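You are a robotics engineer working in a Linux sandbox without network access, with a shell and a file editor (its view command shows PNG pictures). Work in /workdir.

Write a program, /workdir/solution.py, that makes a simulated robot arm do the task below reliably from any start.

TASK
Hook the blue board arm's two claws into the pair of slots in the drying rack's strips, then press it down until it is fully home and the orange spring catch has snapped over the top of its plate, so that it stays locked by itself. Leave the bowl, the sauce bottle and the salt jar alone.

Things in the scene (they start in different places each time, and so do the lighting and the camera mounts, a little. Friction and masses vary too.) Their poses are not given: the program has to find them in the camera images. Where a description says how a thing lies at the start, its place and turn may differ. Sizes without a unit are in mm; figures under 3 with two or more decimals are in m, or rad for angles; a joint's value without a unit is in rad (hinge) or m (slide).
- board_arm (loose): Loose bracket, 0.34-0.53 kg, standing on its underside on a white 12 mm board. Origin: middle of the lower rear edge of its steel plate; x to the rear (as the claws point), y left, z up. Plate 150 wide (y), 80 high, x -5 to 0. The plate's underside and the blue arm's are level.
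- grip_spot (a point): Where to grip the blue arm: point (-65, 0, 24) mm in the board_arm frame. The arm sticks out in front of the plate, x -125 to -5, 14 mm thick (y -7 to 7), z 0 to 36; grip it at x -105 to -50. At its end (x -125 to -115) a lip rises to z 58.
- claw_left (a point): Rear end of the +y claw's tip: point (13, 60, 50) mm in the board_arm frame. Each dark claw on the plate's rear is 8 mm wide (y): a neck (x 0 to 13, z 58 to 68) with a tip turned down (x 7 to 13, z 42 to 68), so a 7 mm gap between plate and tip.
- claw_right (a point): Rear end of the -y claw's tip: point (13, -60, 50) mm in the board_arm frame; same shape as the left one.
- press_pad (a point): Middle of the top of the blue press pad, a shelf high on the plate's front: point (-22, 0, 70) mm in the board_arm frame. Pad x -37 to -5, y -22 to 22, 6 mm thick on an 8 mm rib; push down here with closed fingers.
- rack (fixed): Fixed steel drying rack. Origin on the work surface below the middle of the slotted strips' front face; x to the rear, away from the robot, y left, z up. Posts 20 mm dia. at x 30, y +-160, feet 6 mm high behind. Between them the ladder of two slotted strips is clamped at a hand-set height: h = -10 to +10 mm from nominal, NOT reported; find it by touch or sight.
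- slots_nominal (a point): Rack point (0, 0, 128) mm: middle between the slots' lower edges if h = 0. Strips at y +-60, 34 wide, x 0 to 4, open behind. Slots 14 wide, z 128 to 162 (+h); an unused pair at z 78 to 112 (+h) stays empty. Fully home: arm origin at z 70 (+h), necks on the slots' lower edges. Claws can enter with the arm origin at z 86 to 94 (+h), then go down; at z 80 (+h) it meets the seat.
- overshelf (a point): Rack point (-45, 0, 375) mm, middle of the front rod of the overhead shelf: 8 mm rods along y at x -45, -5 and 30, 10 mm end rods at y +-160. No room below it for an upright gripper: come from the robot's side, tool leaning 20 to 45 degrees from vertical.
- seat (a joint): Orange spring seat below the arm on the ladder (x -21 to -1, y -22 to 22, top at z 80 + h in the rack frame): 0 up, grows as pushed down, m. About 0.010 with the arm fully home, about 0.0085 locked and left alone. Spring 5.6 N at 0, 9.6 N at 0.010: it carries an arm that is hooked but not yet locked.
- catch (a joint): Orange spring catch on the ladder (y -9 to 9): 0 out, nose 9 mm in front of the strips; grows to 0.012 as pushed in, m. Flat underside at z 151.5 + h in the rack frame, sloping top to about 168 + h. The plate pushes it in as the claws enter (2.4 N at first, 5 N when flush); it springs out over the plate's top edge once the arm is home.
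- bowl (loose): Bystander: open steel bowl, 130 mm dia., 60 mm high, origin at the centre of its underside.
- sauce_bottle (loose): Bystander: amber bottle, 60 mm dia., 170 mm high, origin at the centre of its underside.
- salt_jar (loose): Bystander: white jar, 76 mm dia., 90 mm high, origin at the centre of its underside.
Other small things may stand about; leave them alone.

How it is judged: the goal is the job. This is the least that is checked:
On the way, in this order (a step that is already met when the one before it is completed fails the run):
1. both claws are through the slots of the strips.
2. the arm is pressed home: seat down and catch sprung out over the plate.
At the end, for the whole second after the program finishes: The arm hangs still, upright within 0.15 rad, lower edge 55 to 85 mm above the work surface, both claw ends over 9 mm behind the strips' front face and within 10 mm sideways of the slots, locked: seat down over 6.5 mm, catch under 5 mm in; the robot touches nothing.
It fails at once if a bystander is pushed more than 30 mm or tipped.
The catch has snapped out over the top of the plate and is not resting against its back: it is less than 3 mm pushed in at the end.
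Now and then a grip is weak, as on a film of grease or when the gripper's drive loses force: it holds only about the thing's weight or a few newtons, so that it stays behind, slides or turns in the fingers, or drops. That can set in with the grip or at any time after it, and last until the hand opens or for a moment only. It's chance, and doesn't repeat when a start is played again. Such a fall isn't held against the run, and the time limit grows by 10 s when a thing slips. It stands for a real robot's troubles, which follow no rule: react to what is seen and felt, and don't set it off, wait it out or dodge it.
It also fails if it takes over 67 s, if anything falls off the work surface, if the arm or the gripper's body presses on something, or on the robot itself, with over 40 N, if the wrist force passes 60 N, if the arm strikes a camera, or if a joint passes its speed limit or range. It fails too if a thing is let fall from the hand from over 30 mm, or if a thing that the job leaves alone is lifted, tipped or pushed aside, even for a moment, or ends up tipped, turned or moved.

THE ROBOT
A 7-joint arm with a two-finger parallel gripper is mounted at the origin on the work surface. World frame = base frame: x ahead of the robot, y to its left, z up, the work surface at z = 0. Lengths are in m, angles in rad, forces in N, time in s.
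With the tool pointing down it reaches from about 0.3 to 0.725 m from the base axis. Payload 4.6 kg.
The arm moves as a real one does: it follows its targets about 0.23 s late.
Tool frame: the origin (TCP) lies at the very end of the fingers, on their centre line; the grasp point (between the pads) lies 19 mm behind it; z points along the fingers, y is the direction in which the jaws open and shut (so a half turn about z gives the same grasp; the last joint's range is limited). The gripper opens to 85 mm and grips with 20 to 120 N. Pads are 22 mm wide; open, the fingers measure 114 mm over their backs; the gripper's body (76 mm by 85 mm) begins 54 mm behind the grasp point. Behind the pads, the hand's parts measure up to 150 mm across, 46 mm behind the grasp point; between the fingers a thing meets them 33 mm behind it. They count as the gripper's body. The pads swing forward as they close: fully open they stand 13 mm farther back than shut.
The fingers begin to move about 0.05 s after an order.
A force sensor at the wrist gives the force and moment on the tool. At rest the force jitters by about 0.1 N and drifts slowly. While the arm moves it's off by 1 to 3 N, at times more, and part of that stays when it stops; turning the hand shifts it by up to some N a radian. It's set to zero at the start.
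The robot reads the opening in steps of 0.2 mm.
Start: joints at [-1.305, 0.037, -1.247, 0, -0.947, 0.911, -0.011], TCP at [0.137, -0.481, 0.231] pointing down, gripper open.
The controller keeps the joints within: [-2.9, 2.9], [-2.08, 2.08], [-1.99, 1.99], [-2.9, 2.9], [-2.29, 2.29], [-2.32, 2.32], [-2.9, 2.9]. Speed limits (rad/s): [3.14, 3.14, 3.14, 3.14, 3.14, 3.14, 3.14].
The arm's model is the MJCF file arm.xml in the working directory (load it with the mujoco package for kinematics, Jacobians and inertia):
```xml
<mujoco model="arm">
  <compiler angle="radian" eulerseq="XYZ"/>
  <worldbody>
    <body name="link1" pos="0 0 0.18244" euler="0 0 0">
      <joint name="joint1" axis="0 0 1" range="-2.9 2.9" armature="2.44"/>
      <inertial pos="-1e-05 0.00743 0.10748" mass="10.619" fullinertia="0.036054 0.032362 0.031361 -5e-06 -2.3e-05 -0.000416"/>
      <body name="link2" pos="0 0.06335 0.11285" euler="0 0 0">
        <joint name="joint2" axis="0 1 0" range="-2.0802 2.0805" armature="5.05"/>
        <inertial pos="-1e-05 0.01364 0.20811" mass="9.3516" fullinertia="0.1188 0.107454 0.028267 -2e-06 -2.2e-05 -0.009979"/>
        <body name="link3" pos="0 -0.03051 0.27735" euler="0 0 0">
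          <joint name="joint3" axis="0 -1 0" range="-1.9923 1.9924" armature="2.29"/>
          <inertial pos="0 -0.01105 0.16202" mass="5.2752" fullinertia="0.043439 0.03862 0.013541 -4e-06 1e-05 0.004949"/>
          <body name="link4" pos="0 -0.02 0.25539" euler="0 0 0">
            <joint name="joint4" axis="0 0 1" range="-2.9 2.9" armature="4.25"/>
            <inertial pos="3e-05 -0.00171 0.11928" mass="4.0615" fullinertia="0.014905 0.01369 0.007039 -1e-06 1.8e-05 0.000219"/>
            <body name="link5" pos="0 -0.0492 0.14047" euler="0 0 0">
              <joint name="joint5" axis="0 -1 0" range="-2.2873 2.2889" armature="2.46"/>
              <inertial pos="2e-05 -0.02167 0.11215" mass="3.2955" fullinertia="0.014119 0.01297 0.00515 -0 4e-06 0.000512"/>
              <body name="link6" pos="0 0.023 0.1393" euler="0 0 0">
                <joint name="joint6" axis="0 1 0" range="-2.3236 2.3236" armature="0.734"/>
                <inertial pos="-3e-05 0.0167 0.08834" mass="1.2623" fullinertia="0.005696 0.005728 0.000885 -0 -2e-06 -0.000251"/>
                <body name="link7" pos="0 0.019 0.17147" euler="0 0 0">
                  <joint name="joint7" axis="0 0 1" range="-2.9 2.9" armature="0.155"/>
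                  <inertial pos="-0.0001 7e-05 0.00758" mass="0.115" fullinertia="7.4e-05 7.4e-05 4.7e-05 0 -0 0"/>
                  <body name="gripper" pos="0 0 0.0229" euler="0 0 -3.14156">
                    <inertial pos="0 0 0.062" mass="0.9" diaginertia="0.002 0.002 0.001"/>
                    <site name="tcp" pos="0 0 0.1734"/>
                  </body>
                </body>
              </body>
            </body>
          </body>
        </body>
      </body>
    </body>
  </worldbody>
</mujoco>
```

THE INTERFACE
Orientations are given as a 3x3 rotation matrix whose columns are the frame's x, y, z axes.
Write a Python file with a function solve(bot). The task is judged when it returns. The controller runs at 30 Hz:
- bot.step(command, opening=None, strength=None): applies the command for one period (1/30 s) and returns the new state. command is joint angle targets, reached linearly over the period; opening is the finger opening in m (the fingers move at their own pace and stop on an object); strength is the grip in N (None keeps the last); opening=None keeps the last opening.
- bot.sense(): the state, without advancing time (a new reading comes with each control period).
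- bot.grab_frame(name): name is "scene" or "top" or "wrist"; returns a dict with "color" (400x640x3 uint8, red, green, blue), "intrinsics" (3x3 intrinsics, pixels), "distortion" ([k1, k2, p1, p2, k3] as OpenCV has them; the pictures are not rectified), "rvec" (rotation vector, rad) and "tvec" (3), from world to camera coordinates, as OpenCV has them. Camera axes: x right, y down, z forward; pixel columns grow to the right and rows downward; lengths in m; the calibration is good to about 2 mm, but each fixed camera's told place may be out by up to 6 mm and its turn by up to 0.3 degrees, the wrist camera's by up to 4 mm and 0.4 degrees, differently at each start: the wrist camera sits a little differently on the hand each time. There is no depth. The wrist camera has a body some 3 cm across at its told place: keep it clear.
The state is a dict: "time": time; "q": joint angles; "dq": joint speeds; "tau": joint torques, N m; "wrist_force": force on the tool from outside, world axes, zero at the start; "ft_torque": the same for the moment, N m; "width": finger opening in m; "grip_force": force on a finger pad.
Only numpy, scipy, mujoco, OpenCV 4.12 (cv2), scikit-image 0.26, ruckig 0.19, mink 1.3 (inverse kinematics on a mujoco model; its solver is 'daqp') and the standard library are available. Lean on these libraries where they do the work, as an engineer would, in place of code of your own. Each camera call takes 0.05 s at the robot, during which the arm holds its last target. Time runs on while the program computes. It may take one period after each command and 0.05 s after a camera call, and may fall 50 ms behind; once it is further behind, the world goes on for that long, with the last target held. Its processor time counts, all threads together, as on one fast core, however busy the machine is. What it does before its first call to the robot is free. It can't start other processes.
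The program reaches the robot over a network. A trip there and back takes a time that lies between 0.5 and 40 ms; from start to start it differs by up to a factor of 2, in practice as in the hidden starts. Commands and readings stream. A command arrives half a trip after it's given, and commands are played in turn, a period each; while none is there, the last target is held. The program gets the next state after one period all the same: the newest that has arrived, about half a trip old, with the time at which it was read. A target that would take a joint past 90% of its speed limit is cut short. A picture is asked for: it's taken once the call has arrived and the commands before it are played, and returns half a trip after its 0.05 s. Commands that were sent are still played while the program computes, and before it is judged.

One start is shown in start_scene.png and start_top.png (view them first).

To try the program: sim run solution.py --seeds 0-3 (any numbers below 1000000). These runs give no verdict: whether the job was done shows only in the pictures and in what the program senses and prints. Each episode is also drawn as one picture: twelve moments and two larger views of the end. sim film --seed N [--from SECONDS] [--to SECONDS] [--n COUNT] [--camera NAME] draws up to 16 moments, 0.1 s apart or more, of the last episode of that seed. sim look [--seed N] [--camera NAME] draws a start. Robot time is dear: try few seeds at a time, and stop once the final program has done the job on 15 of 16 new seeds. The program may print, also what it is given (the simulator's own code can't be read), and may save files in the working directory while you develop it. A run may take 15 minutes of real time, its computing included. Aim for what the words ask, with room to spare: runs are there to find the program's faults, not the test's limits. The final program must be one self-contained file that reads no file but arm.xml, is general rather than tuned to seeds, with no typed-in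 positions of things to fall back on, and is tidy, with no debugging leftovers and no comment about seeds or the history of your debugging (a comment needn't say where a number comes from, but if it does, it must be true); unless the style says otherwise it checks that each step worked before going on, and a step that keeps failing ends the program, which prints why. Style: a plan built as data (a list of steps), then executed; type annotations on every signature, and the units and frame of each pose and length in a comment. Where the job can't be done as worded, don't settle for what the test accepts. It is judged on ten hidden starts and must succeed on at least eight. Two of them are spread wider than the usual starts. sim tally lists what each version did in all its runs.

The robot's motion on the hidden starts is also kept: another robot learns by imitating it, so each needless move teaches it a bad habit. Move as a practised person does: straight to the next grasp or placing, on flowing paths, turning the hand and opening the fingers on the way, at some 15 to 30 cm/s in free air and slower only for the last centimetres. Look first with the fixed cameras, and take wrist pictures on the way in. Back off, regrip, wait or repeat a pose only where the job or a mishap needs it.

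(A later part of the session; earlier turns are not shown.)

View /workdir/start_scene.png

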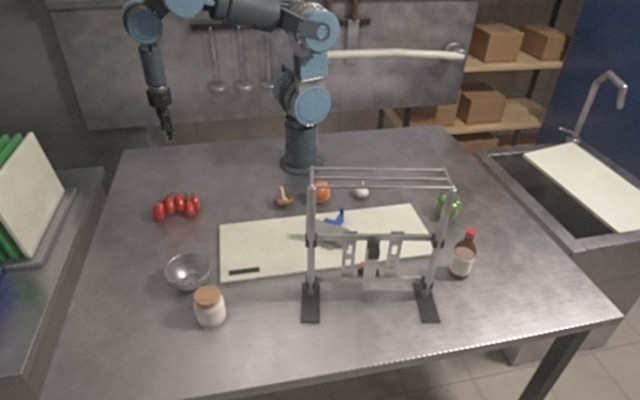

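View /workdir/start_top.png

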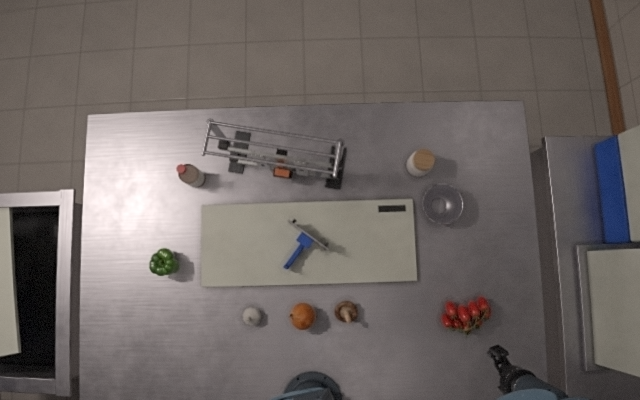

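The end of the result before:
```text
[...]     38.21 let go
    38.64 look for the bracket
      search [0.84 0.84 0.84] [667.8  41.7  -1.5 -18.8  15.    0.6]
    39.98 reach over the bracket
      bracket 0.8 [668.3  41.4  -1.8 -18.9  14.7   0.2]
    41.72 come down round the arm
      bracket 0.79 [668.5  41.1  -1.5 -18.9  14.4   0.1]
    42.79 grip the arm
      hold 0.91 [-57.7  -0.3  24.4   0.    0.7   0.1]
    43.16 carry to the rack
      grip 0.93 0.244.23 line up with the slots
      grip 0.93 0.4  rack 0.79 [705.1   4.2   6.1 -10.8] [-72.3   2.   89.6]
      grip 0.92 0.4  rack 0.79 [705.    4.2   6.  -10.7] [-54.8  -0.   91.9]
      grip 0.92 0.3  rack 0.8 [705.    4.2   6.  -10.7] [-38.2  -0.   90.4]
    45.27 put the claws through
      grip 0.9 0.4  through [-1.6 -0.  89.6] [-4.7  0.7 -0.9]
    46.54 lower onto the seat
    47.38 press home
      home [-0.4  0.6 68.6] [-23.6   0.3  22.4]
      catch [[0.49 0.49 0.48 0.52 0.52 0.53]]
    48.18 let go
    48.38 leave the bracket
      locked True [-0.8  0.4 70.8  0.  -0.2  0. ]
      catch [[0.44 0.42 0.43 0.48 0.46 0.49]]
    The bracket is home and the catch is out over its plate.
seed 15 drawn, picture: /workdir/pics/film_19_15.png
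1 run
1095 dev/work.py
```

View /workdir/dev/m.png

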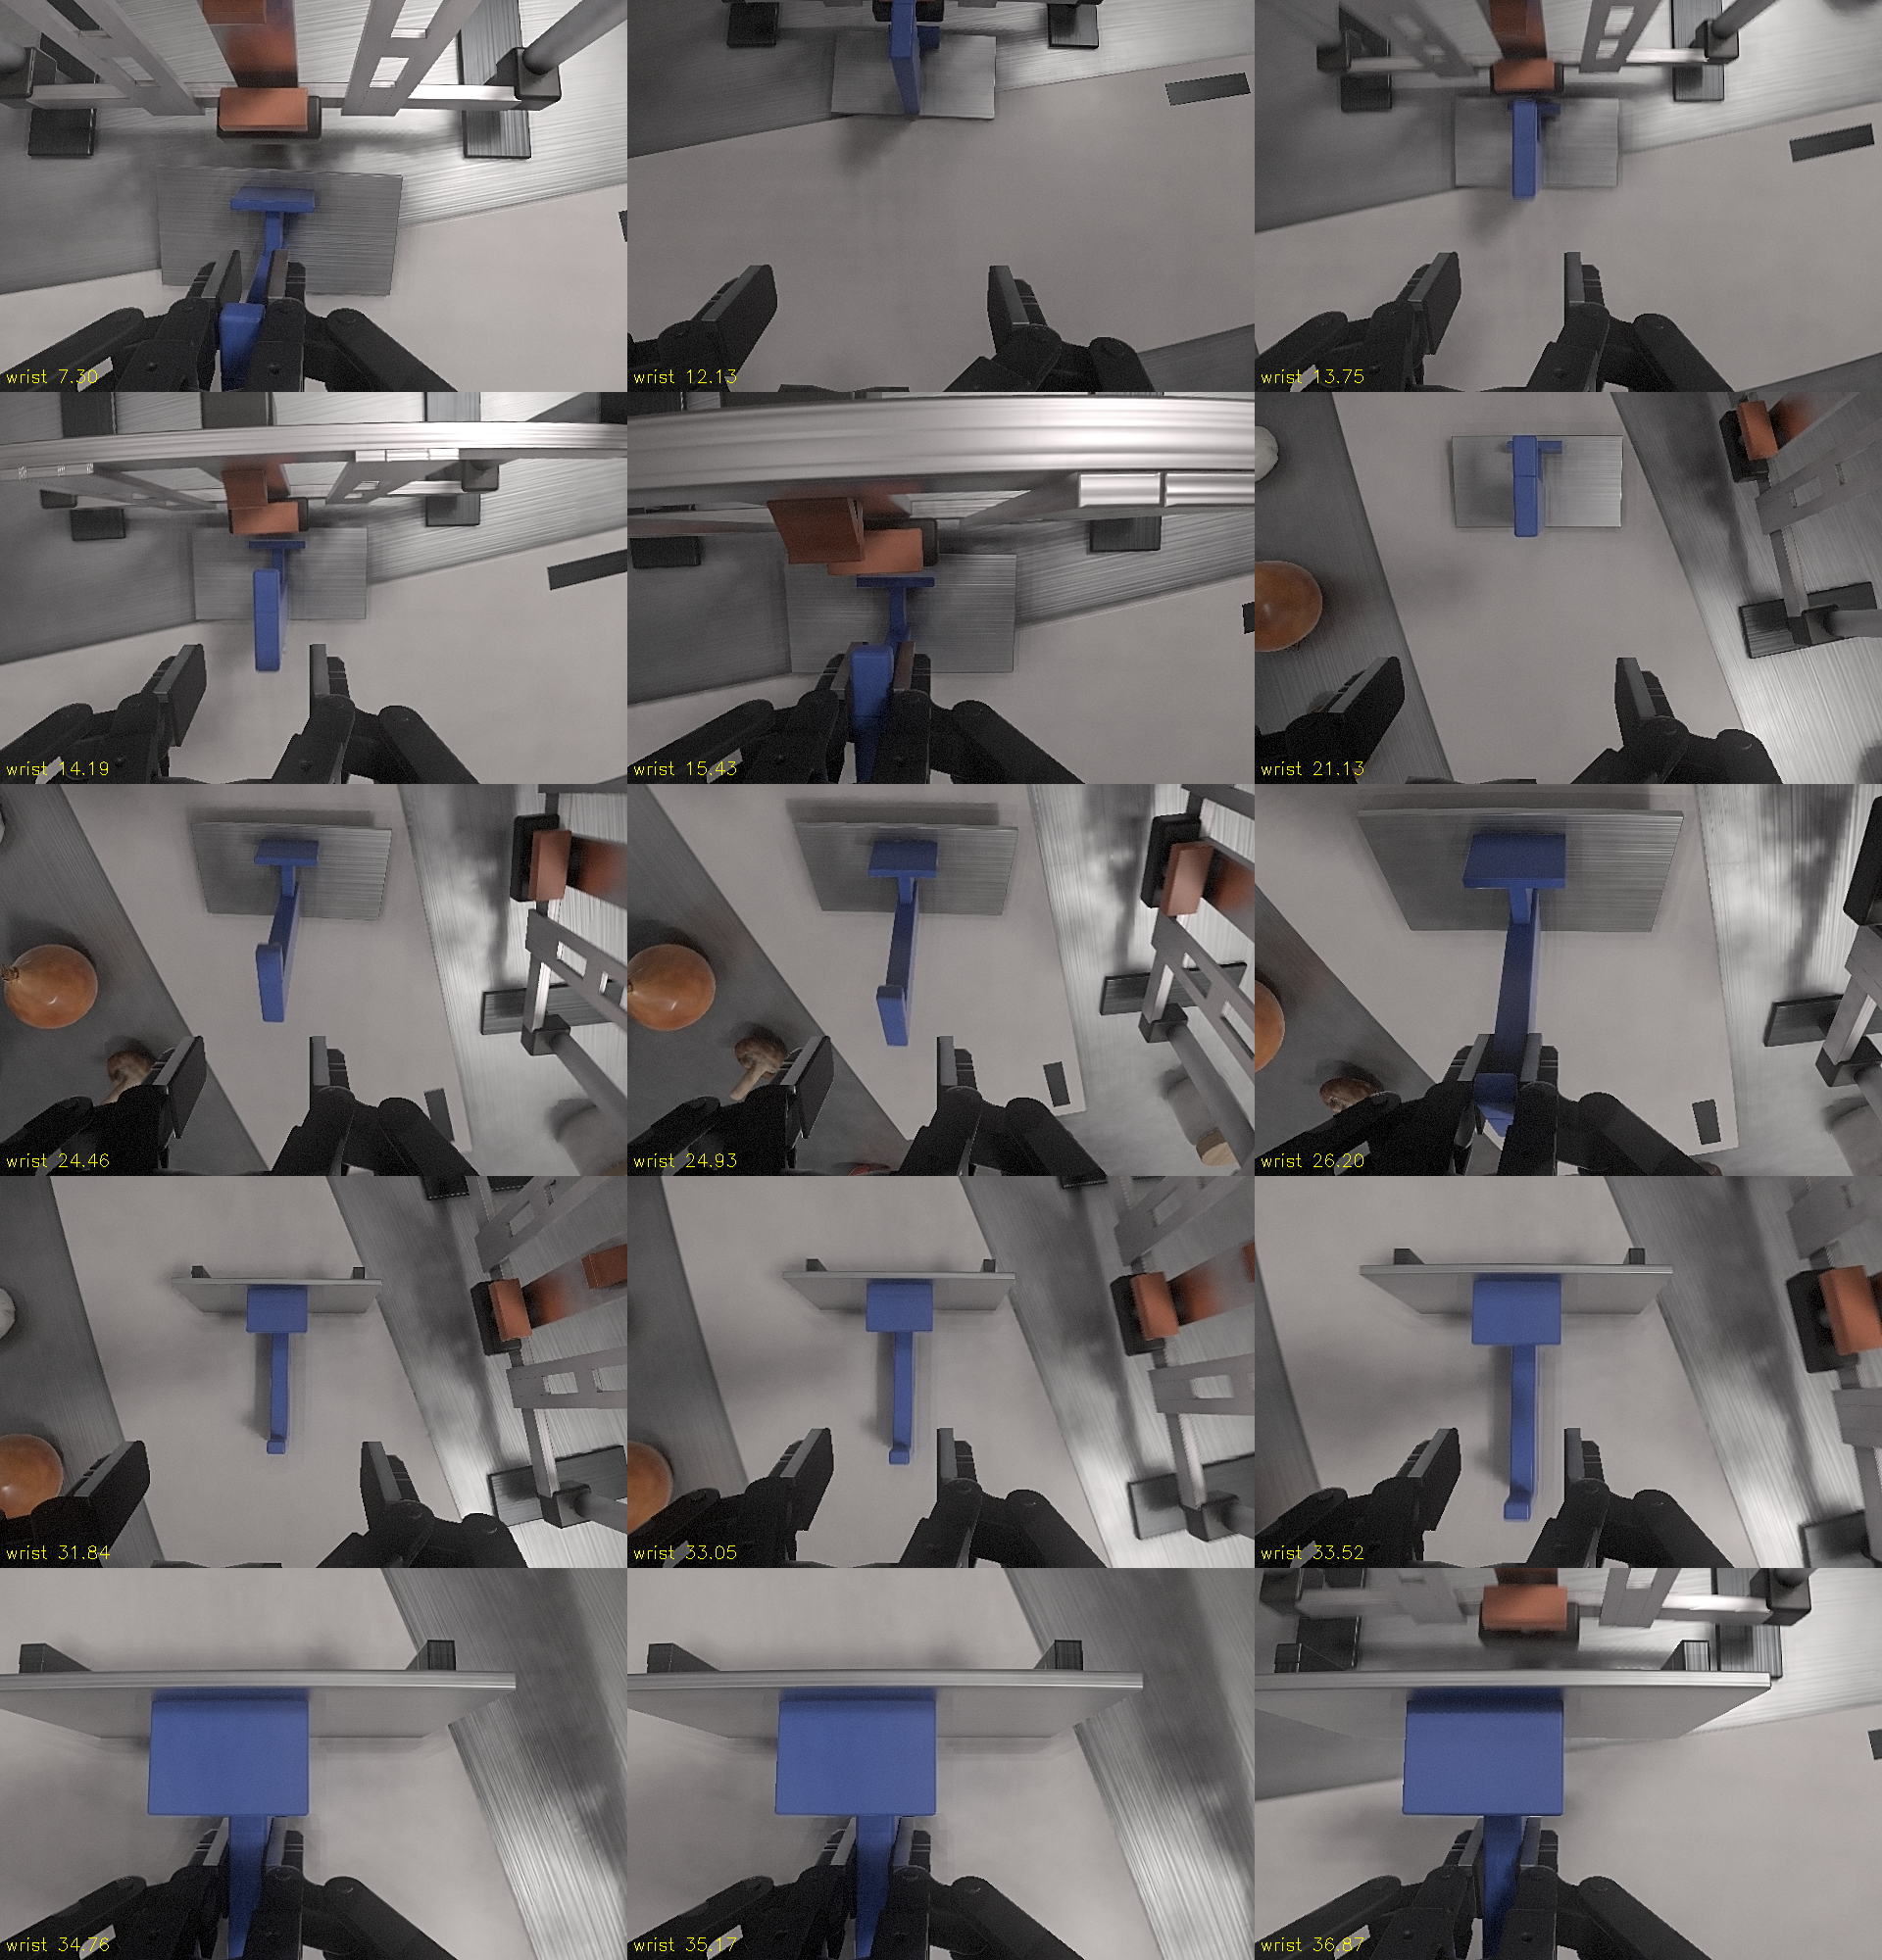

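```bash
cd /workdir; cat dev/work.py | sed -n 1,480p
```

```bash
cd /workdir; cat dev/work.py | sed -n 480,800p
```

```bash
cd /workdir; cat dev/work.py | sed -n 800,1100p
```

```text
"""Hook the board arm (here: the bracket) into the drying rack and press it home.

Units are m, rad, N and s unless a comment says mm. A pose is a 4x4 matrix. Frames:
  world    the robot's base frame
  bracket  the board_arm frame of the task
  rack     the rack frame of the task; `ladder` is the same frame raised by h
  hand     origin at the grasp point, parallel to the bracket frame in the planned grasp

The top camera gives rough poses. Wrist pictures taken on the way refine them, together with the
wrist camera's mounting error, by fitting box models to image edges. The last millimetres are felt.
"""
from __future__ import annotations

import copy
import itertools
from collections import Counter
from dataclasses import dataclass
from typing import Any, Callable, Optional, Sequence

import cv2
import mink
import mujoco
import numpy as np
import ruckig
from scipy.interpolate import BPoly
from scipy.optimize import approx_fprime
from scipy.spatial.transform import Rotation

Array = np.ndarray
MM = 1e-3
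DEG = np.pi / 180
PERIOD = 1 / 30
inv = np.linalg.inv


class Mishap(Exception):
    """A step did not work."""


class Slip(Mishap):
    """The grip has not held."""


# ---------------------------------------------------------------------------- geometry

def pose(xyz: Sequence[float] = (0, 0, 0), yaw: float = 0.0, pitch: float = 0.0, roll: float = 0.0) -> Array:
    """Pose from a position (m) and turns (rad) about z, then x, then y, in its parent frame."""
    out = np.eye(4)
    out[:3, :3] = Rotation.from_euler("ZXY", [yaw, roll, pitch]).as_matrix()
    out[:3, 3] = xyz
    return out


def coords(frame: Array) -> Array:
    """x, y, z (m) and yaw, pitch, roll (rad) of a pose in its parent frame."""
    return np.r_[frame[:3, 3], Rotation.from_matrix(frame[:3, :3]).as_euler("ZXY")[[0, 2, 1]]]


def nudge(step: Array) -> Array:
    """Pose from a position (m) and a rotation vector (rad) in its parent frame."""
    out = np.eye(4)
    out[:3, :3] = cv2.Rodrigues(np.asarray(step[3:], float))[0]
    out[:3, 3] = step[:3]
    return out


def apply(frame: Array, points: Array) -> Array:
    """Points (m) given in `frame`, expressed in that frame's parent."""
    return np.asarray(points) @ frame[:3, :3].T + frame[:3, 3]


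LEAN = 24 * DEG  # tool from vertical: clears the shelf, and the palm clears the bracket's lip
TOOL_AXIS = np.array([np.sin(LEAN), 0, -np.cos(LEAN)])  # along the fingers, hand frame
TCP = pose(0.019 * TOOL_AXIS, pitch=LEAN, roll=np.pi)  # m, hand frame
GRASP = pose((-0.058, 0, 0.025))  # hand pose, m, bracket frame
END_GRASP = (-0.110, 0, 0.033)  # grasp point for a toppled bracket, m, bracket frame
MIDDLE = (-0.050, 0, 0.045)  # middle of the blue parts, m, bracket frame
ON_CLAWS = 73 * DEG  # pitch of the bracket when it has toppled onto its claws
BOARD_TOP = 0.012  # m, world z
SHELF_Z = 0.375  # m, world z
ENTRY_Z, SEAT_Z, HOME_Z = 0.090, 0.080, 0.070  # bracket origin, m, ladder frame
FLUSH_X = -0.0006  # bracket origin, m, ladder frame; the claws can go down from -0.003 to 0
OPEN, WIDE = 0.044, 0.085  # m, finger openings: round the arm, and clear of a fallen bracket
GRIP_FORCE = 110.0  # N
MAX_FAILURES = 4  # of one step

# ---------------------------------------------------------------------------- shapes

BLUE, ORANGE, DARK, STEEL, HIDDEN = range(5)  # looks of a box; HIDDEN ones only block the view


class Shape:
    """A rigid body made of boxes, with sample points along their edges (m, body frame)."""

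    def __init__(self, boxes: Sequence[tuple], last_x: float = np.inf) -> None:
        """A box is (look, x0, x1, y0, y1, z0, z1); none is sampled behind `last_x`; mm, body frame."""
        table = np.array(boxes, float)
        self.look = table[:, 0].astype(int)
        limits = np.sort(table[:, 1:].reshape(-1, 3, 2)) * MM
        self.low, self.high = limits[..., 0], limits[..., 1]
        rows, axes = [], np.eye(3)
        edges = itertools.product(range(len(table)), range(3), (0, 1), (0, 1))
        for edge, (box, along, side_a, side_b) in enumerate(edges):
            length = np.ptp(limits[box, along])
            if self.look[box] == HIDDEN or length < 5.5 * MM:
                continue
            a, b = (along + 1) % 3, (along + 2) % 3
            corner = axes[a] * limits[box, a, side_a] + axes[b] * limits[box, b, side_b]
            ends = limits[box, along] + [1.5 * MM, -1.5 * MM]
            for at in np.linspace(*ends, int(np.clip(length / (3 * MM), 2, 16))):
                rows.append(np.r_[corner + axes[along] * at, axes[along], axes[a] * (2 * side_a - 1),
                                  axes[b] * (2 * side_b - 1), self.look[box], edge])
        rows = np.reshape(rows, (-1, 14))
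        rows = rows[rows[:, 0] < last_x * MM]
        self.points, self.tangent, self.face_a, self.face_b = (rows[:, i:i + 3] for i in (0, 3, 6, 9))
        self.point_look, self.edge = rows[:, 12].astype(int), rows[:, 13].astype(int)

    def entry(self, eye: Array, points: Array) -> Array:
        """Where each ray enters each box: 0 at the eye, 1 at its point, inf for a miss (m, body frame)."""
        with np.errstate(divide="ignore", invalid="ignore"):
            slope = 1.0 / (points - eye).T[:, :, None]
            one, two = (self.low - eye).T[:, None] * slope, (self.high - eye).T[:, None] * slope
        near, far = np.minimum(one, two).max(0), np.maximum(one, two).min(0)
        return np.where((near < far) & (far > 0), near, np.inf)

    def distance(self, points: Array) -> Array:
        """Distance (m) from each point (m, body frame) to the nearest box."""
        return np.linalg.norm(points[:, None] - np.clip(points[:, None], self.low, self.high), axis=2).min(1)


def mirrored(*boxes: tuple) -> list[tuple]:
    """The boxes and their mirror images in y."""
    return [(look, x0, x1, s * y0, s * y1, z0, z1) for look, x0, x1, y0, y1, z0, z1 in boxes for s in (1, -1)]


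def fingers(opening: float) -> Shape:
    """What the fingers hide at `opening` (m); boxes in mm, tool frame."""
    half = opening / MM / 2
    return Shape(mirrored((HIDDEN, -14, 14, half - 3, half + 18, -55, 2), (HIDDEN, -23, 23, 0, 78, -90, -48)))


# mm, bracket frame: arm, lip, press pad (less its rounded rim), rib, plate, claws
BRACKET = Shape([(BLUE, -125, -5, -7, 7, 0, 36), (BLUE, -125, -115, -7, 7, 36, 58),
                 (BLUE, -36.8, -5, -21.8, 21.8, 64, 70), (BLUE, -30, -5, -4, 4, 36, 64), (STEEL, -5, 0, -75, 75, 0, 80),
                 *mirrored((DARK, 0, 13, 56, 64, 58, 68), (DARK, 7, 13, 56, 64, 42, 58))])
# mm, ladder frame: seat, catch, middle strip, seat housing, slotted strips, lower bar, clamps, posts
LADDER = Shape([(ORANGE, -21, -1, -22, 22, 71, 80), (HIDDEN, -9, 0, -9, 9, 151.5, 168),
                (HIDDEN, 0, 4, -16, 16, 30, 200), (HIDDEN, -23, 0, -28, 28, 40, 58),
                *mirrored((STEEL, 0, 4, 43, 53, 30, 200), (STEEL, 0, 4, 67, 77, 30, 200),
                          (STEEL, 0, 4, 53, 67, 30, 78), (STEEL, 0, 4, 53, 67, 112, 128),
                          (STEEL, 0, 4, 53, 67, 162, 200), (HIDDEN, 4, 16, 0, 150, 33, 52),
                          (HIDDEN, 12, 48, 143, 177, 25, 60), (HIDDEN, 20, 40, 150, 170, 0, 375))], last_x=2)
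# mm, rack frame
FEET = Shape(mirrored((DARK, -19.5, 119.5, 135.5, 184.5, 0, 6)))
# mm, rack frame: shelf, ladder and posts, which the hand must keep clear of
KEEP_OUT = Shape([(HIDDEN, -49, 40, -165, 165, 370, 380), (HIDDEN, 0, 50, -177, 177, 0, 220),
                  *mirrored((HIDDEN, 20, 40, 150, 170, 0, 380))])
# Balls round the gripper, the wrist and the wrist camera: x, y, z, radius; m, tool frame
HAND_BALLS = np.array([(0, 0, -0.09, 0.05), (0, 0, -0.15, 0.05), (0, 0, -0.21, 0.055), (0, 0, -0.25, 0.055),
                       (0, 0, -0.29, 0.06), (0, 0, -0.37, 0.09), (0.083, 0.019, -0.143, 0.03)])

# ---------------------------------------------------------------------------- pictures

EDGE_FLOOR = np.array([0.06, 0.08, 0.08, 0.035])  # least contrast that counts as an edge, by look
EDGE_TRUST = np.array([1.0, 1.0, 0.5, 0.3])  # how surely a look stands out from its background
TINTED = 0.2  # least tint that counts as a colour
PLAN_CELL = 0.005  # m
PLAN_GRID = np.dstack(np.mgrid[0.3:1.0:PLAN_CELL, -0.55:0.55:PLAN_CELL])  # m, world x and y: the area ahead of the arm


def sample(plane: Array, pixels: Array) -> Array:
    """An image plane read at a 2-D array of pixels."""
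    return cv2.remap(plane, pixels.astype(np.float32, copy=False), None, cv2.INTER_LINEAR, borderMode=cv2.BORDER_REPLICATE)


def footprint(rectangles: Sequence[tuple], yaw: float) -> Array:
    """Filter kernel that answers to rectangles (x0, x1, y0, y1; mm, body frame) turned by `yaw` (rad)."""
    radius = int(np.hypot(*np.abs(np.reshape(rectangles, (-1, 2, 2))).max((0, 2))) * MM / PLAN_CELL) + 6
    cells = np.dstack(np.mgrid[-radius:radius + 1, -radius:radius + 1]) @ pose(yaw=yaw)[:2, :2]
    inside = np.zeros(cells.shape[:2], np.float32)
    for rectangle in np.reshape(rectangles, (-1, 2, 2)) * MM / PLAN_CELL:
        depth = np.minimum(cells - rectangle[:, 0], rectangle[:, 1] - cells)
        inside = np.maximum(inside, np.clip(depth + 0.5, 0, 1).prod(2).astype(np.float32))
    return (inside - cv2.GaussianBlur(inside, (0, 0), 4)) / inside.sum()


def best_placing(views: Sequence[Array], kernels: dict[float, list[Array]]) -> Array:
    """x, y (m, world frame) and yaw (rad) at which the kernels for that yaw best fit the plan views."""
    scores = np.array([sum(cv2.filter2D(view, -1, kernel) for view, kernel in zip(views, group))
                       for group in kernels.values()])
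    turn, row, column = np.unravel_index(scores.argmax(), scores.shape)
    return np.r_[PLAN_GRID[row, column], list(kernels)[turn]]


# By yaw (rad). Rectangles in mm. Bracket frame: its blue parts. Rack frame: feet, shelf rods, seat.
BRACKET_KERNELS = {yaw: [footprint([(-125, -5, -7, 7), (-37, -5, -22, 22)], yaw)]
                   for yaw in np.arange(-120, 121, 6) * DEG}
RACK_KERNELS = {yaw: [footprint([(-20, 120, 135, 185), (-20, 120, -185, -135)], yaw),
                      footprint([(x - 4, x + 4, -160, 160) for x in (-45, -5, 30)]
                                + [(-45, 30, y - 5, y + 5) for y in (-160, 160)], yaw),
                      footprint([(-21, -1, -22, 22)], yaw)] for yaw in np.arange(-45, 46, 2.5) * DEG}


@dataclass
class Outline:
    """The samples on a shape's outline that a camera can see."""
    points: Array  # m, body frame
    normals: Array  # outward unit normals in the image
    looks: Array
    edges: Array  # which box edge each sample lies on


class Picture:
    """A camera frame, with an image plane for each look."""

    def __init__(self, frame: dict[str, Any]) -> None:
        self.matrix, self.distortion = frame["intrinsics"], frame["distortion"]
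        self.camera = inv(nudge(np.r_[frame["tvec"], frame["rvec"]]))  # told camera pose, m, world frame
        self.size = np.array(frame["color"].shape[1::-1])
        red, green, blue = cv2.split(cv2.GaussianBlur(frame["color"].astype(np.float32), (0, 0), 0.7))
        grey = (red + green + blue) / 3
        self.planes = [blue - red, 1.5 * red - blue, -grey, grey]
        self.level = cv2.blur(grey, (15, 15)) + 20

    def pixels(self, points: Array) -> Array:
        """Pixels of points given in m in the camera frame."""
        flat = points[:, :2] / np.maximum(points[:, 2:], MM)
        r2 = np.minimum((flat ** 2).sum(1, keepdims=True), 2.0)
        k1, k2, _, _, k3 = self.distortion
        return flat * (1 + r2 * (k1 + r2 * (k2 + r2 * k3))) * self.matrix[0, 0] + self.matrix[:2, 2]

    def rays(self, pixels: Array) -> Array:
        """Points at a depth of 1 m, camera frame, seen at `pixels`."""
        flat = cv2.undistortPoints(np.asarray(pixels, float).reshape(-1, 1, 2), self.matrix, self.distortion)[:, 0]
        return np.c_[flat, np.ones(len(flat))]

    def on_plane(self, pixels: Array, height: float) -> Array:
        """World points (m) seen at `pixels` on the level plane at world z = `height` (m)."""
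        rays, eye = self.rays(pixels) @ self.camera[:3, :3].T, self.camera[:3, 3]
        return eye + rays * (height - eye[2]) / rays[:, 2:]

    def tint(self, look: int) -> Array:
        """How BLUE or ORANGE each pixel is compared with the picture as a whole: about 0 for grey."""
        tint = (self.planes[BLUE] if look == BLUE else -self.planes[BLUE]) / (self.planes[STEEL] + 20)
        return tint - np.median(tint[::8, ::8])

    def plan_view(self, plane: Array, height: float) -> Array:
        """An image plane resampled on PLAN_GRID, for things at world z = `height` (m)."""
        points = np.c_[PLAN_GRID.reshape(-1, 2), np.full(PLAN_GRID[..., 0].size, height)]
        pixels = self.pixels(apply(inv(self.camera), points)).reshape(PLAN_GRID.shape)
        return sample(plane, pixels)

    def outline(self, shape: Shape, frame: Array, others: Sequence[tuple[Shape, Array]] = ()) -> Outline:
        """Outline of `shape` at `frame` that `others` leave in view; poses in m in the camera frame."""
        eye = inv(frame)[:3, 3]
        sight, seen = shape.points - eye, apply(frame, shape.points)
        pixels = self.pixels(seen)
        on_rim = (sight * shape.face_a).sum(1) * (sight * shape.face_b).sum(1) < 0
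        index = np.flatnonzero(on_rim & (seen[:, 2] > 0.03) & ((pixels > 4) & (pixels < self.size - 5)).all(1))
        points, sight, looks, pixels = shape.points[index], sight[index], shape.point_look[index], pixels[index]
        pixel = np.linalg.norm(sight, axis=1, keepdims=True) / self.matrix[0, 0]  # m
        outward = np.cross(sight, shape.tangent[index])
        outward *= np.sign((outward * (shape.face_a + shape.face_b)[index]).sum(1, keepdims=True))
        outward *= pixel / np.linalg.norm(outward, axis=1, keepdims=True)
        entry = shape.entry(eye, points + 1.5 * outward)
        keep = ~((entry < 0.995) | (np.isfinite(entry) & (shape.look == looks[:, None]))).any(1)
        for (other, other_frame), margin in itertools.product(others, (-4, 4)):
            to_other = inv(other_frame) @ frame
            keep &= ~(other.entry(apply(to_other, eye), apply(to_other, points + margin * outward)) < 1).any(1)
        run = self.pixels(apply(frame, points + shape.tangent[index] * pixel)) - pixels
        length = np.linalg.norm(run, axis=1, keepdims=True) + 1e-9
        normals = run[:, ::-1] * [1, -1] / length
        normals *= np.sign((normals * (self.pixels(apply(frame, points + outward)) - pixels)).sum(1, keepdims=True))
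        keep &= length[:, 0] > 0.25
        return Outline(points[keep], normals[keep], looks[keep], shape.edge[index][keep])

    def contrast(self, line: Outline, pixels: Array, reach: int) -> Array:
        """Edge strength at -reach..reach pixels along each normal, in units of the look's floor."""
        out = np.zeros((len(pixels), 2 * reach + 1))
        across = pixels[:, None] + np.arange(-reach - 1, reach + 2)[:, None] * line.normals[:, None]
        along = line.normals[:, None, ::-1] * [1, -1]
        for look in np.unique(line.looks):
            rows = line.looks == look
            profile = sum(sample(self.planes[look], across[rows] + side * along[rows]) for side in (-1, 0, 1)) / 3
            drop = (profile[:, :-2] - profile[:, 2:]) / sample(self.level, across[rows, 1:-1]) / EDGE_FLOOR[look]
            out[rows] = np.abs(drop) if look == STEEL else drop
        return out

    def nearest_edges(self, line: Outline, pixels: Array, reach: int) -> tuple[Array, Array]:
        """The image edge within `reach` pixels along each normal, and whether there is one."""
        strength = self.contrast(line, pixels, reach + 1)
        middle = strength[:, 1:-1]
        peaks = (middle >= strength[:, :-2]) & (middle > strength[:, 2:]) & (middle > 1)
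        best = np.argmax(peaks * middle * np.exp(-(np.arange(-reach, reach + 1) / reach) ** 2), axis=1)
        rows = np.arange(len(best))
        before, at, after = (strength[rows, best + i] for i in range(3))
        found = peaks[rows, best]
        offset = best - reach + found * 0.5 * (before - after) / np.minimum(before - 2 * at + after, -1e-6)
        return pixels + line.normals * offset[:, None], found

    def best_shift(self, line: Outline, pixels: Array, reach: int) -> tuple[Array, float]:
        """The image shift, up to `reach` pixels, that best lays the outline on edges, and its score, 0 to 1."""
        if len(pixels) == 0:
            return np.zeros(2), 0.0
        stride = 1 + reach // 12
        steps = np.arange(-reach, reach + 1, stride, dtype=np.float32)
        shifts = np.stack(np.meshgrid(steps, steps), -1).reshape(-1, 2)
        scores = np.zeros(len(shifts))
        for look in np.unique(line.looks):
            rows = line.looks == look
            at = pixels[rows, None].astype(np.float32) + shifts
            across = line.normals[rows, None].astype(np.float32) * stride
            drop = (sample(self.planes[look], at - across) - sample(self.planes[look], at + across)) / sample(self.level, at)
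            scores += EDGE_TRUST[look] * np.clip((abs(drop) if look == STEEL else drop) / EDGE_FLOOR[look] / 6, 0, 1).sum(0)
        return shifts[scores.argmax()], float(scores.max() / len(pixels))


def joined(lines: Sequence[Outline]) -> Outline:
    """Several outlines as one."""
    return Outline(*(np.concatenate([getattr(line, name) for line in lines])
                     for name in ("points", "normals", "looks", "edges")))


def match(picture: Picture, frame: Array, others: Sequence[tuple[Shape, Array]]) -> float:
    """How well the bracket's outline fits near `frame`, 0 to 1; poses in m in the camera frame."""
    line = picture.outline(BRACKET, frame, others)
    score = picture.best_shift(line, picture.pixels(apply(frame, line.points)), 36)[1]
    return score * min(1.0, len(line.points) / 80)


def blue_overlap(picture: Picture, frame: Array, others: Sequence[tuple[Shape, Array]]) -> float:
    """Overlap, 0 to 1, of the blue seen with the blue of the bracket at `frame`; poses in m, camera frame."""
    columns, rows = np.mgrid[0:picture.size[0]:6, 0:picture.size[1]:6].reshape(2, -1)
    rays = picture.rays(np.c_[columns, rows])
    entry, *hiding = (shape.entry(inv(at)[:3, 3], apply(inv(at), rays)) for shape, at in [(BRACKET, frame), *others])
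    depth = entry.min(1)
    expected = np.isfinite(depth) & (BRACKET.look[entry.argmin(1)] == BLUE)
    seen = picture.tint(BLUE)[rows, columns] > TINTED
    clear = np.minimum(depth, 0.16) <= np.hstack(hiding).min(1)
    return float((expected & seen & clear).sum() / max(((expected | seen) & clear).sum(), 1))


# ---------------------------------------------------------------------------- estimation

CAMERA_PART, BRACKET_PART, RACK_PART = slice(0, 7), slice(7, 13), slice(13, 17)
CAMERA_SPREAD = np.array([1.5 * MM] * 3 + [0.3 * DEG] * 3 + [0.005])  # shift, turn, relative focal length
STANDING_SPREAD = np.array([3 * MM, 3 * MM, 0.3 * MM, 0.2 * DEG, 0.2 * DEG, 4 * DEG])  # bracket frame
LOOSE_SPREAD = np.array([20 * MM] * 3 + [10 * DEG] * 3)  # bracket frame, after a fall
SLIP_SPREAD = np.array([15 * MM, 3 * MM, 15 * MM, 4 * DEG, 10 * DEG, 4 * DEG])  # bracket frame, between the pads
CREEP_SPREAD = np.array([1 * MM, 0.05 * MM, 1 * MM, 0.05 * DEG, 0.5 * DEG, 0.05 * DEG])  # the same, held firmly
RACK_SPREAD = np.array([5 * MM, 5 * MM, 6 * MM, 2 * DEG])  # x, y, h, yaw
MATCHED = 0.45  # share of an outline that must lie on image edges
EDGE_NOISE = 0.6  # pixels, for a whole edge


class Scene:
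    """Joint estimate of the wrist camera's errors, the bracket's pose and the rack's pose."""

    def __init__(self) -> None:
        self.camera_error = np.zeros(7)  # shift (m) and turn (rad) in the told camera frame, focal length
        self.bracket = np.eye(4)  # m; hand frame while held, else world frame
        self.held = False
        self.rack = np.zeros(4)  # x, y (m, world frame), h (m), yaw (rad)
        self.covariance = np.diag(np.r_[CAMERA_SPREAD, STANDING_SPREAD, RACK_SPREAD] ** 2)

    @property
    def ladder(self) -> Array:
        """Ladder pose, m, world frame."""
        return pose(self.rack[:3], self.rack[3])

    def forget(self, part: slice, spread: Array) -> None:
        """Treat a part of the estimate as known only to `spread`."""
        self.covariance[part] = self.covariance[:, part] = 0
        self.covariance[part, part] = np.diag(spread ** 2)

    def loosen(self, part: slice, spread: Array) -> None:
        """Allow for a part of the scene having moved by about `spread`."""
        self.covariance[part, part] += np.diag(spread ** 2)

    def placed(self, change: Array, camera: Array, hand: Array) -> dict[Shape, Array]:
        """Poses in the camera frame (m) with `change` applied; told camera and hand poses in the world frame."""
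        error, rack = self.camera_error + change[CAMERA_PART], self.rack + change[RACK_PART]
        view = np.diag([1 + error[6], 1 + error[6], 1, 1]) @ inv(camera @ nudge(error[:6]))
        bracket = self.bracket @ nudge(change[BRACKET_PART])
        return {BRACKET: view @ (hand @ bracket if self.held else bracket),
                LADDER: view @ nudge(np.r_[rack[:3], 0, 0, rack[3]]),
                FEET: view @ nudge(np.r_[rack[:2], 0, 0, 0, rack[3]])}

    def fit(self, picture: Picture, shapes: Sequence[Shape], search: int = 0, hand: Array = np.eye(4),
            blockers: Sequence[tuple[Shape, Array]] = (), least: float = MATCHED) -> float:
        """Update the estimate from the outlines of `shapes`, sought up to `search` pixels away.

        `hand` and the poses of `blockers` are in m in the world frame. Returns the share of the
        outline that lies on image edges; below `least` the estimate is left as it was.
        """
        change, prior = np.zeros(17), inv(self.covariance)
        blockers = [(shape, inv(picture.camera) @ frame) for shape, frame in blockers]

        def project(trial: Array) -> Array:
            frames = self.placed(trial, picture.camera, hand)
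            return picture.pixels(np.concatenate([apply(frames[s], l.points) for s, l in zip(shapes, lines)]))

        for stage, reach in enumerate((0, min(search, 10), min(search, 6), 4, 3, 2) if search else (4, 3, 2)):
            if stage in (0, 2):
                frames = self.placed(change, picture.camera, hand)
                lines = [picture.outline(s, frames[s], [o for o in frames.items() if o[0] is not s] + blockers)
                         for s in shapes]
                line = joined(lines)
                if len(line.points) < 20:
                    return 0.0
                slope = approx_fprime(change, lambda trial: (project(trial) * line.normals).sum(1), 1e-6)
                share = 1 / np.bincount(line.edges)[line.edges].clip(5)
            pixels = project(change)
            if reach:
                target, found = picture.nearest_edges(line, pixels, reach)
            else:
                target, found = pixels + picture.best_shift(line, pixels, search)[0], np.ones(len(pixels), bool)
            miss = ((target - pixels) * line.normals).sum(1) + slope @ change
            for _ in range(4):
                left = miss - slope @ change
                weight = found * share / EDGE_NOISE ** 2 / (1 + (left / (0.4 * (reach or 100))) ** 2)
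                if reach > 4:
                    weight *= np.where(line.looks == STEEL, 0.1, 1.0)
                information = prior + slope.T @ (weight[:, None] * slope)
                change = np.linalg.solve(information, slope.T @ (weight * miss))
        agreed = found & (np.abs(miss - slope @ change) < 1.5)
        quality = float(np.average(agreed, weights=EDGE_TRUST[line.looks]))
        if quality >= least:
            self.camera_error, self.rack = self.camera_error + change[CAMERA_PART], self.rack + change[RACK_PART]
            self.bracket = self.bracket @ nudge(change[BRACKET_PART])
            self.covariance = inv(information)
        return quality

    def search(self, picture: Picture, guesses: Sequence[Array], spread: Array, hand: Array,
               blockers: Sequence[tuple[Shape, Array]]) -> bool:
        """Find the bracket anew, within `spread` of one of `guesses` (m, framed like `self.bracket`)."""
        def view(scene: Scene) -> tuple[Array, list[tuple[Shape, Array]]]:
            frames = scene.placed(np.zeros(17), picture.camera, hand)
            return frames[BRACKET], [(LADDER, frames[LADDER])] + [(s, inv(picture.camera) @ at) for s, at in blockers]

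        def refine(scene: Scene) -> float:
            for reach in (36, 16, 8, 0):
                scene.forget(BRACKET_PART, spread)
                quality = scene.fit(picture, [BRACKET], reach, hand, blockers, least=0.0)
            return (1 + quality) / 2 * blue_overlap(picture, *view(scene))

        trials = [copy.deepcopy(self) for _ in guesses]
        for trial, guess in zip(trials, guesses):
            trial.bracket = guess
        trials.sort(key=lambda scene: -match(picture, *view(scene)))
        scores = []
        for trial in trials[:20]:
            scores.append(refine(trial))
            if len(scores) >= 3 and max(scores) > 0.7:
                break
        print("  search", np.round(scores, 2), (coords(trials[np.argmax(scores)].bracket) * [1e3, 1e3, 1e3, 57.3, 57.3, 57.3]).round(1))  #DBG
        if max(scores) < 0.52:
            return False
        self.bracket = trials[np.argmax(scores)].bracket
        self.forget(BRACKET_PART, spread / 4)
        self.fit(picture, [BRACKET], 0, hand, blockers)
        return True

    def attach(self, hand: Array) -> None:
        """The fingers have closed at `hand` (m, world frame); they centre and square the arm."""
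        x, _, z, _, pitch, _ = coords(inv(hand) @ self.bracket)
        self.bracket, self.held = pose((x, 0, z), pitch=pitch), True
        self.loosen(BRACKET_PART, np.array([1 * MM, 0, 0.5 * MM, 0, 0.3 * DEG, 0]))
        self.forget(slice(8, 13, 2), np.array([0.3 * MM, 0.2 * DEG, 0.2 * DEG]))  # y, roll, yaw

    def detach(self, hand: Array) -> None:
        """The fingers open at `hand` (m, world frame)."""
        if self.held:
            self.bracket, self.held = hand @ self.bracket, False

    def survey(self, picture: Picture) -> None:
        """Find the standing bracket and the rack in the top camera's picture."""
        grey = picture.planes[STEEL]
        darkness = 1 - grey / (cv2.morphologyEx(grey, cv2.MORPH_CLOSE, np.ones((25, 25))) + 1)
        ridges = np.abs(grey - cv2.medianBlur(grey, 5)) / picture.level
```

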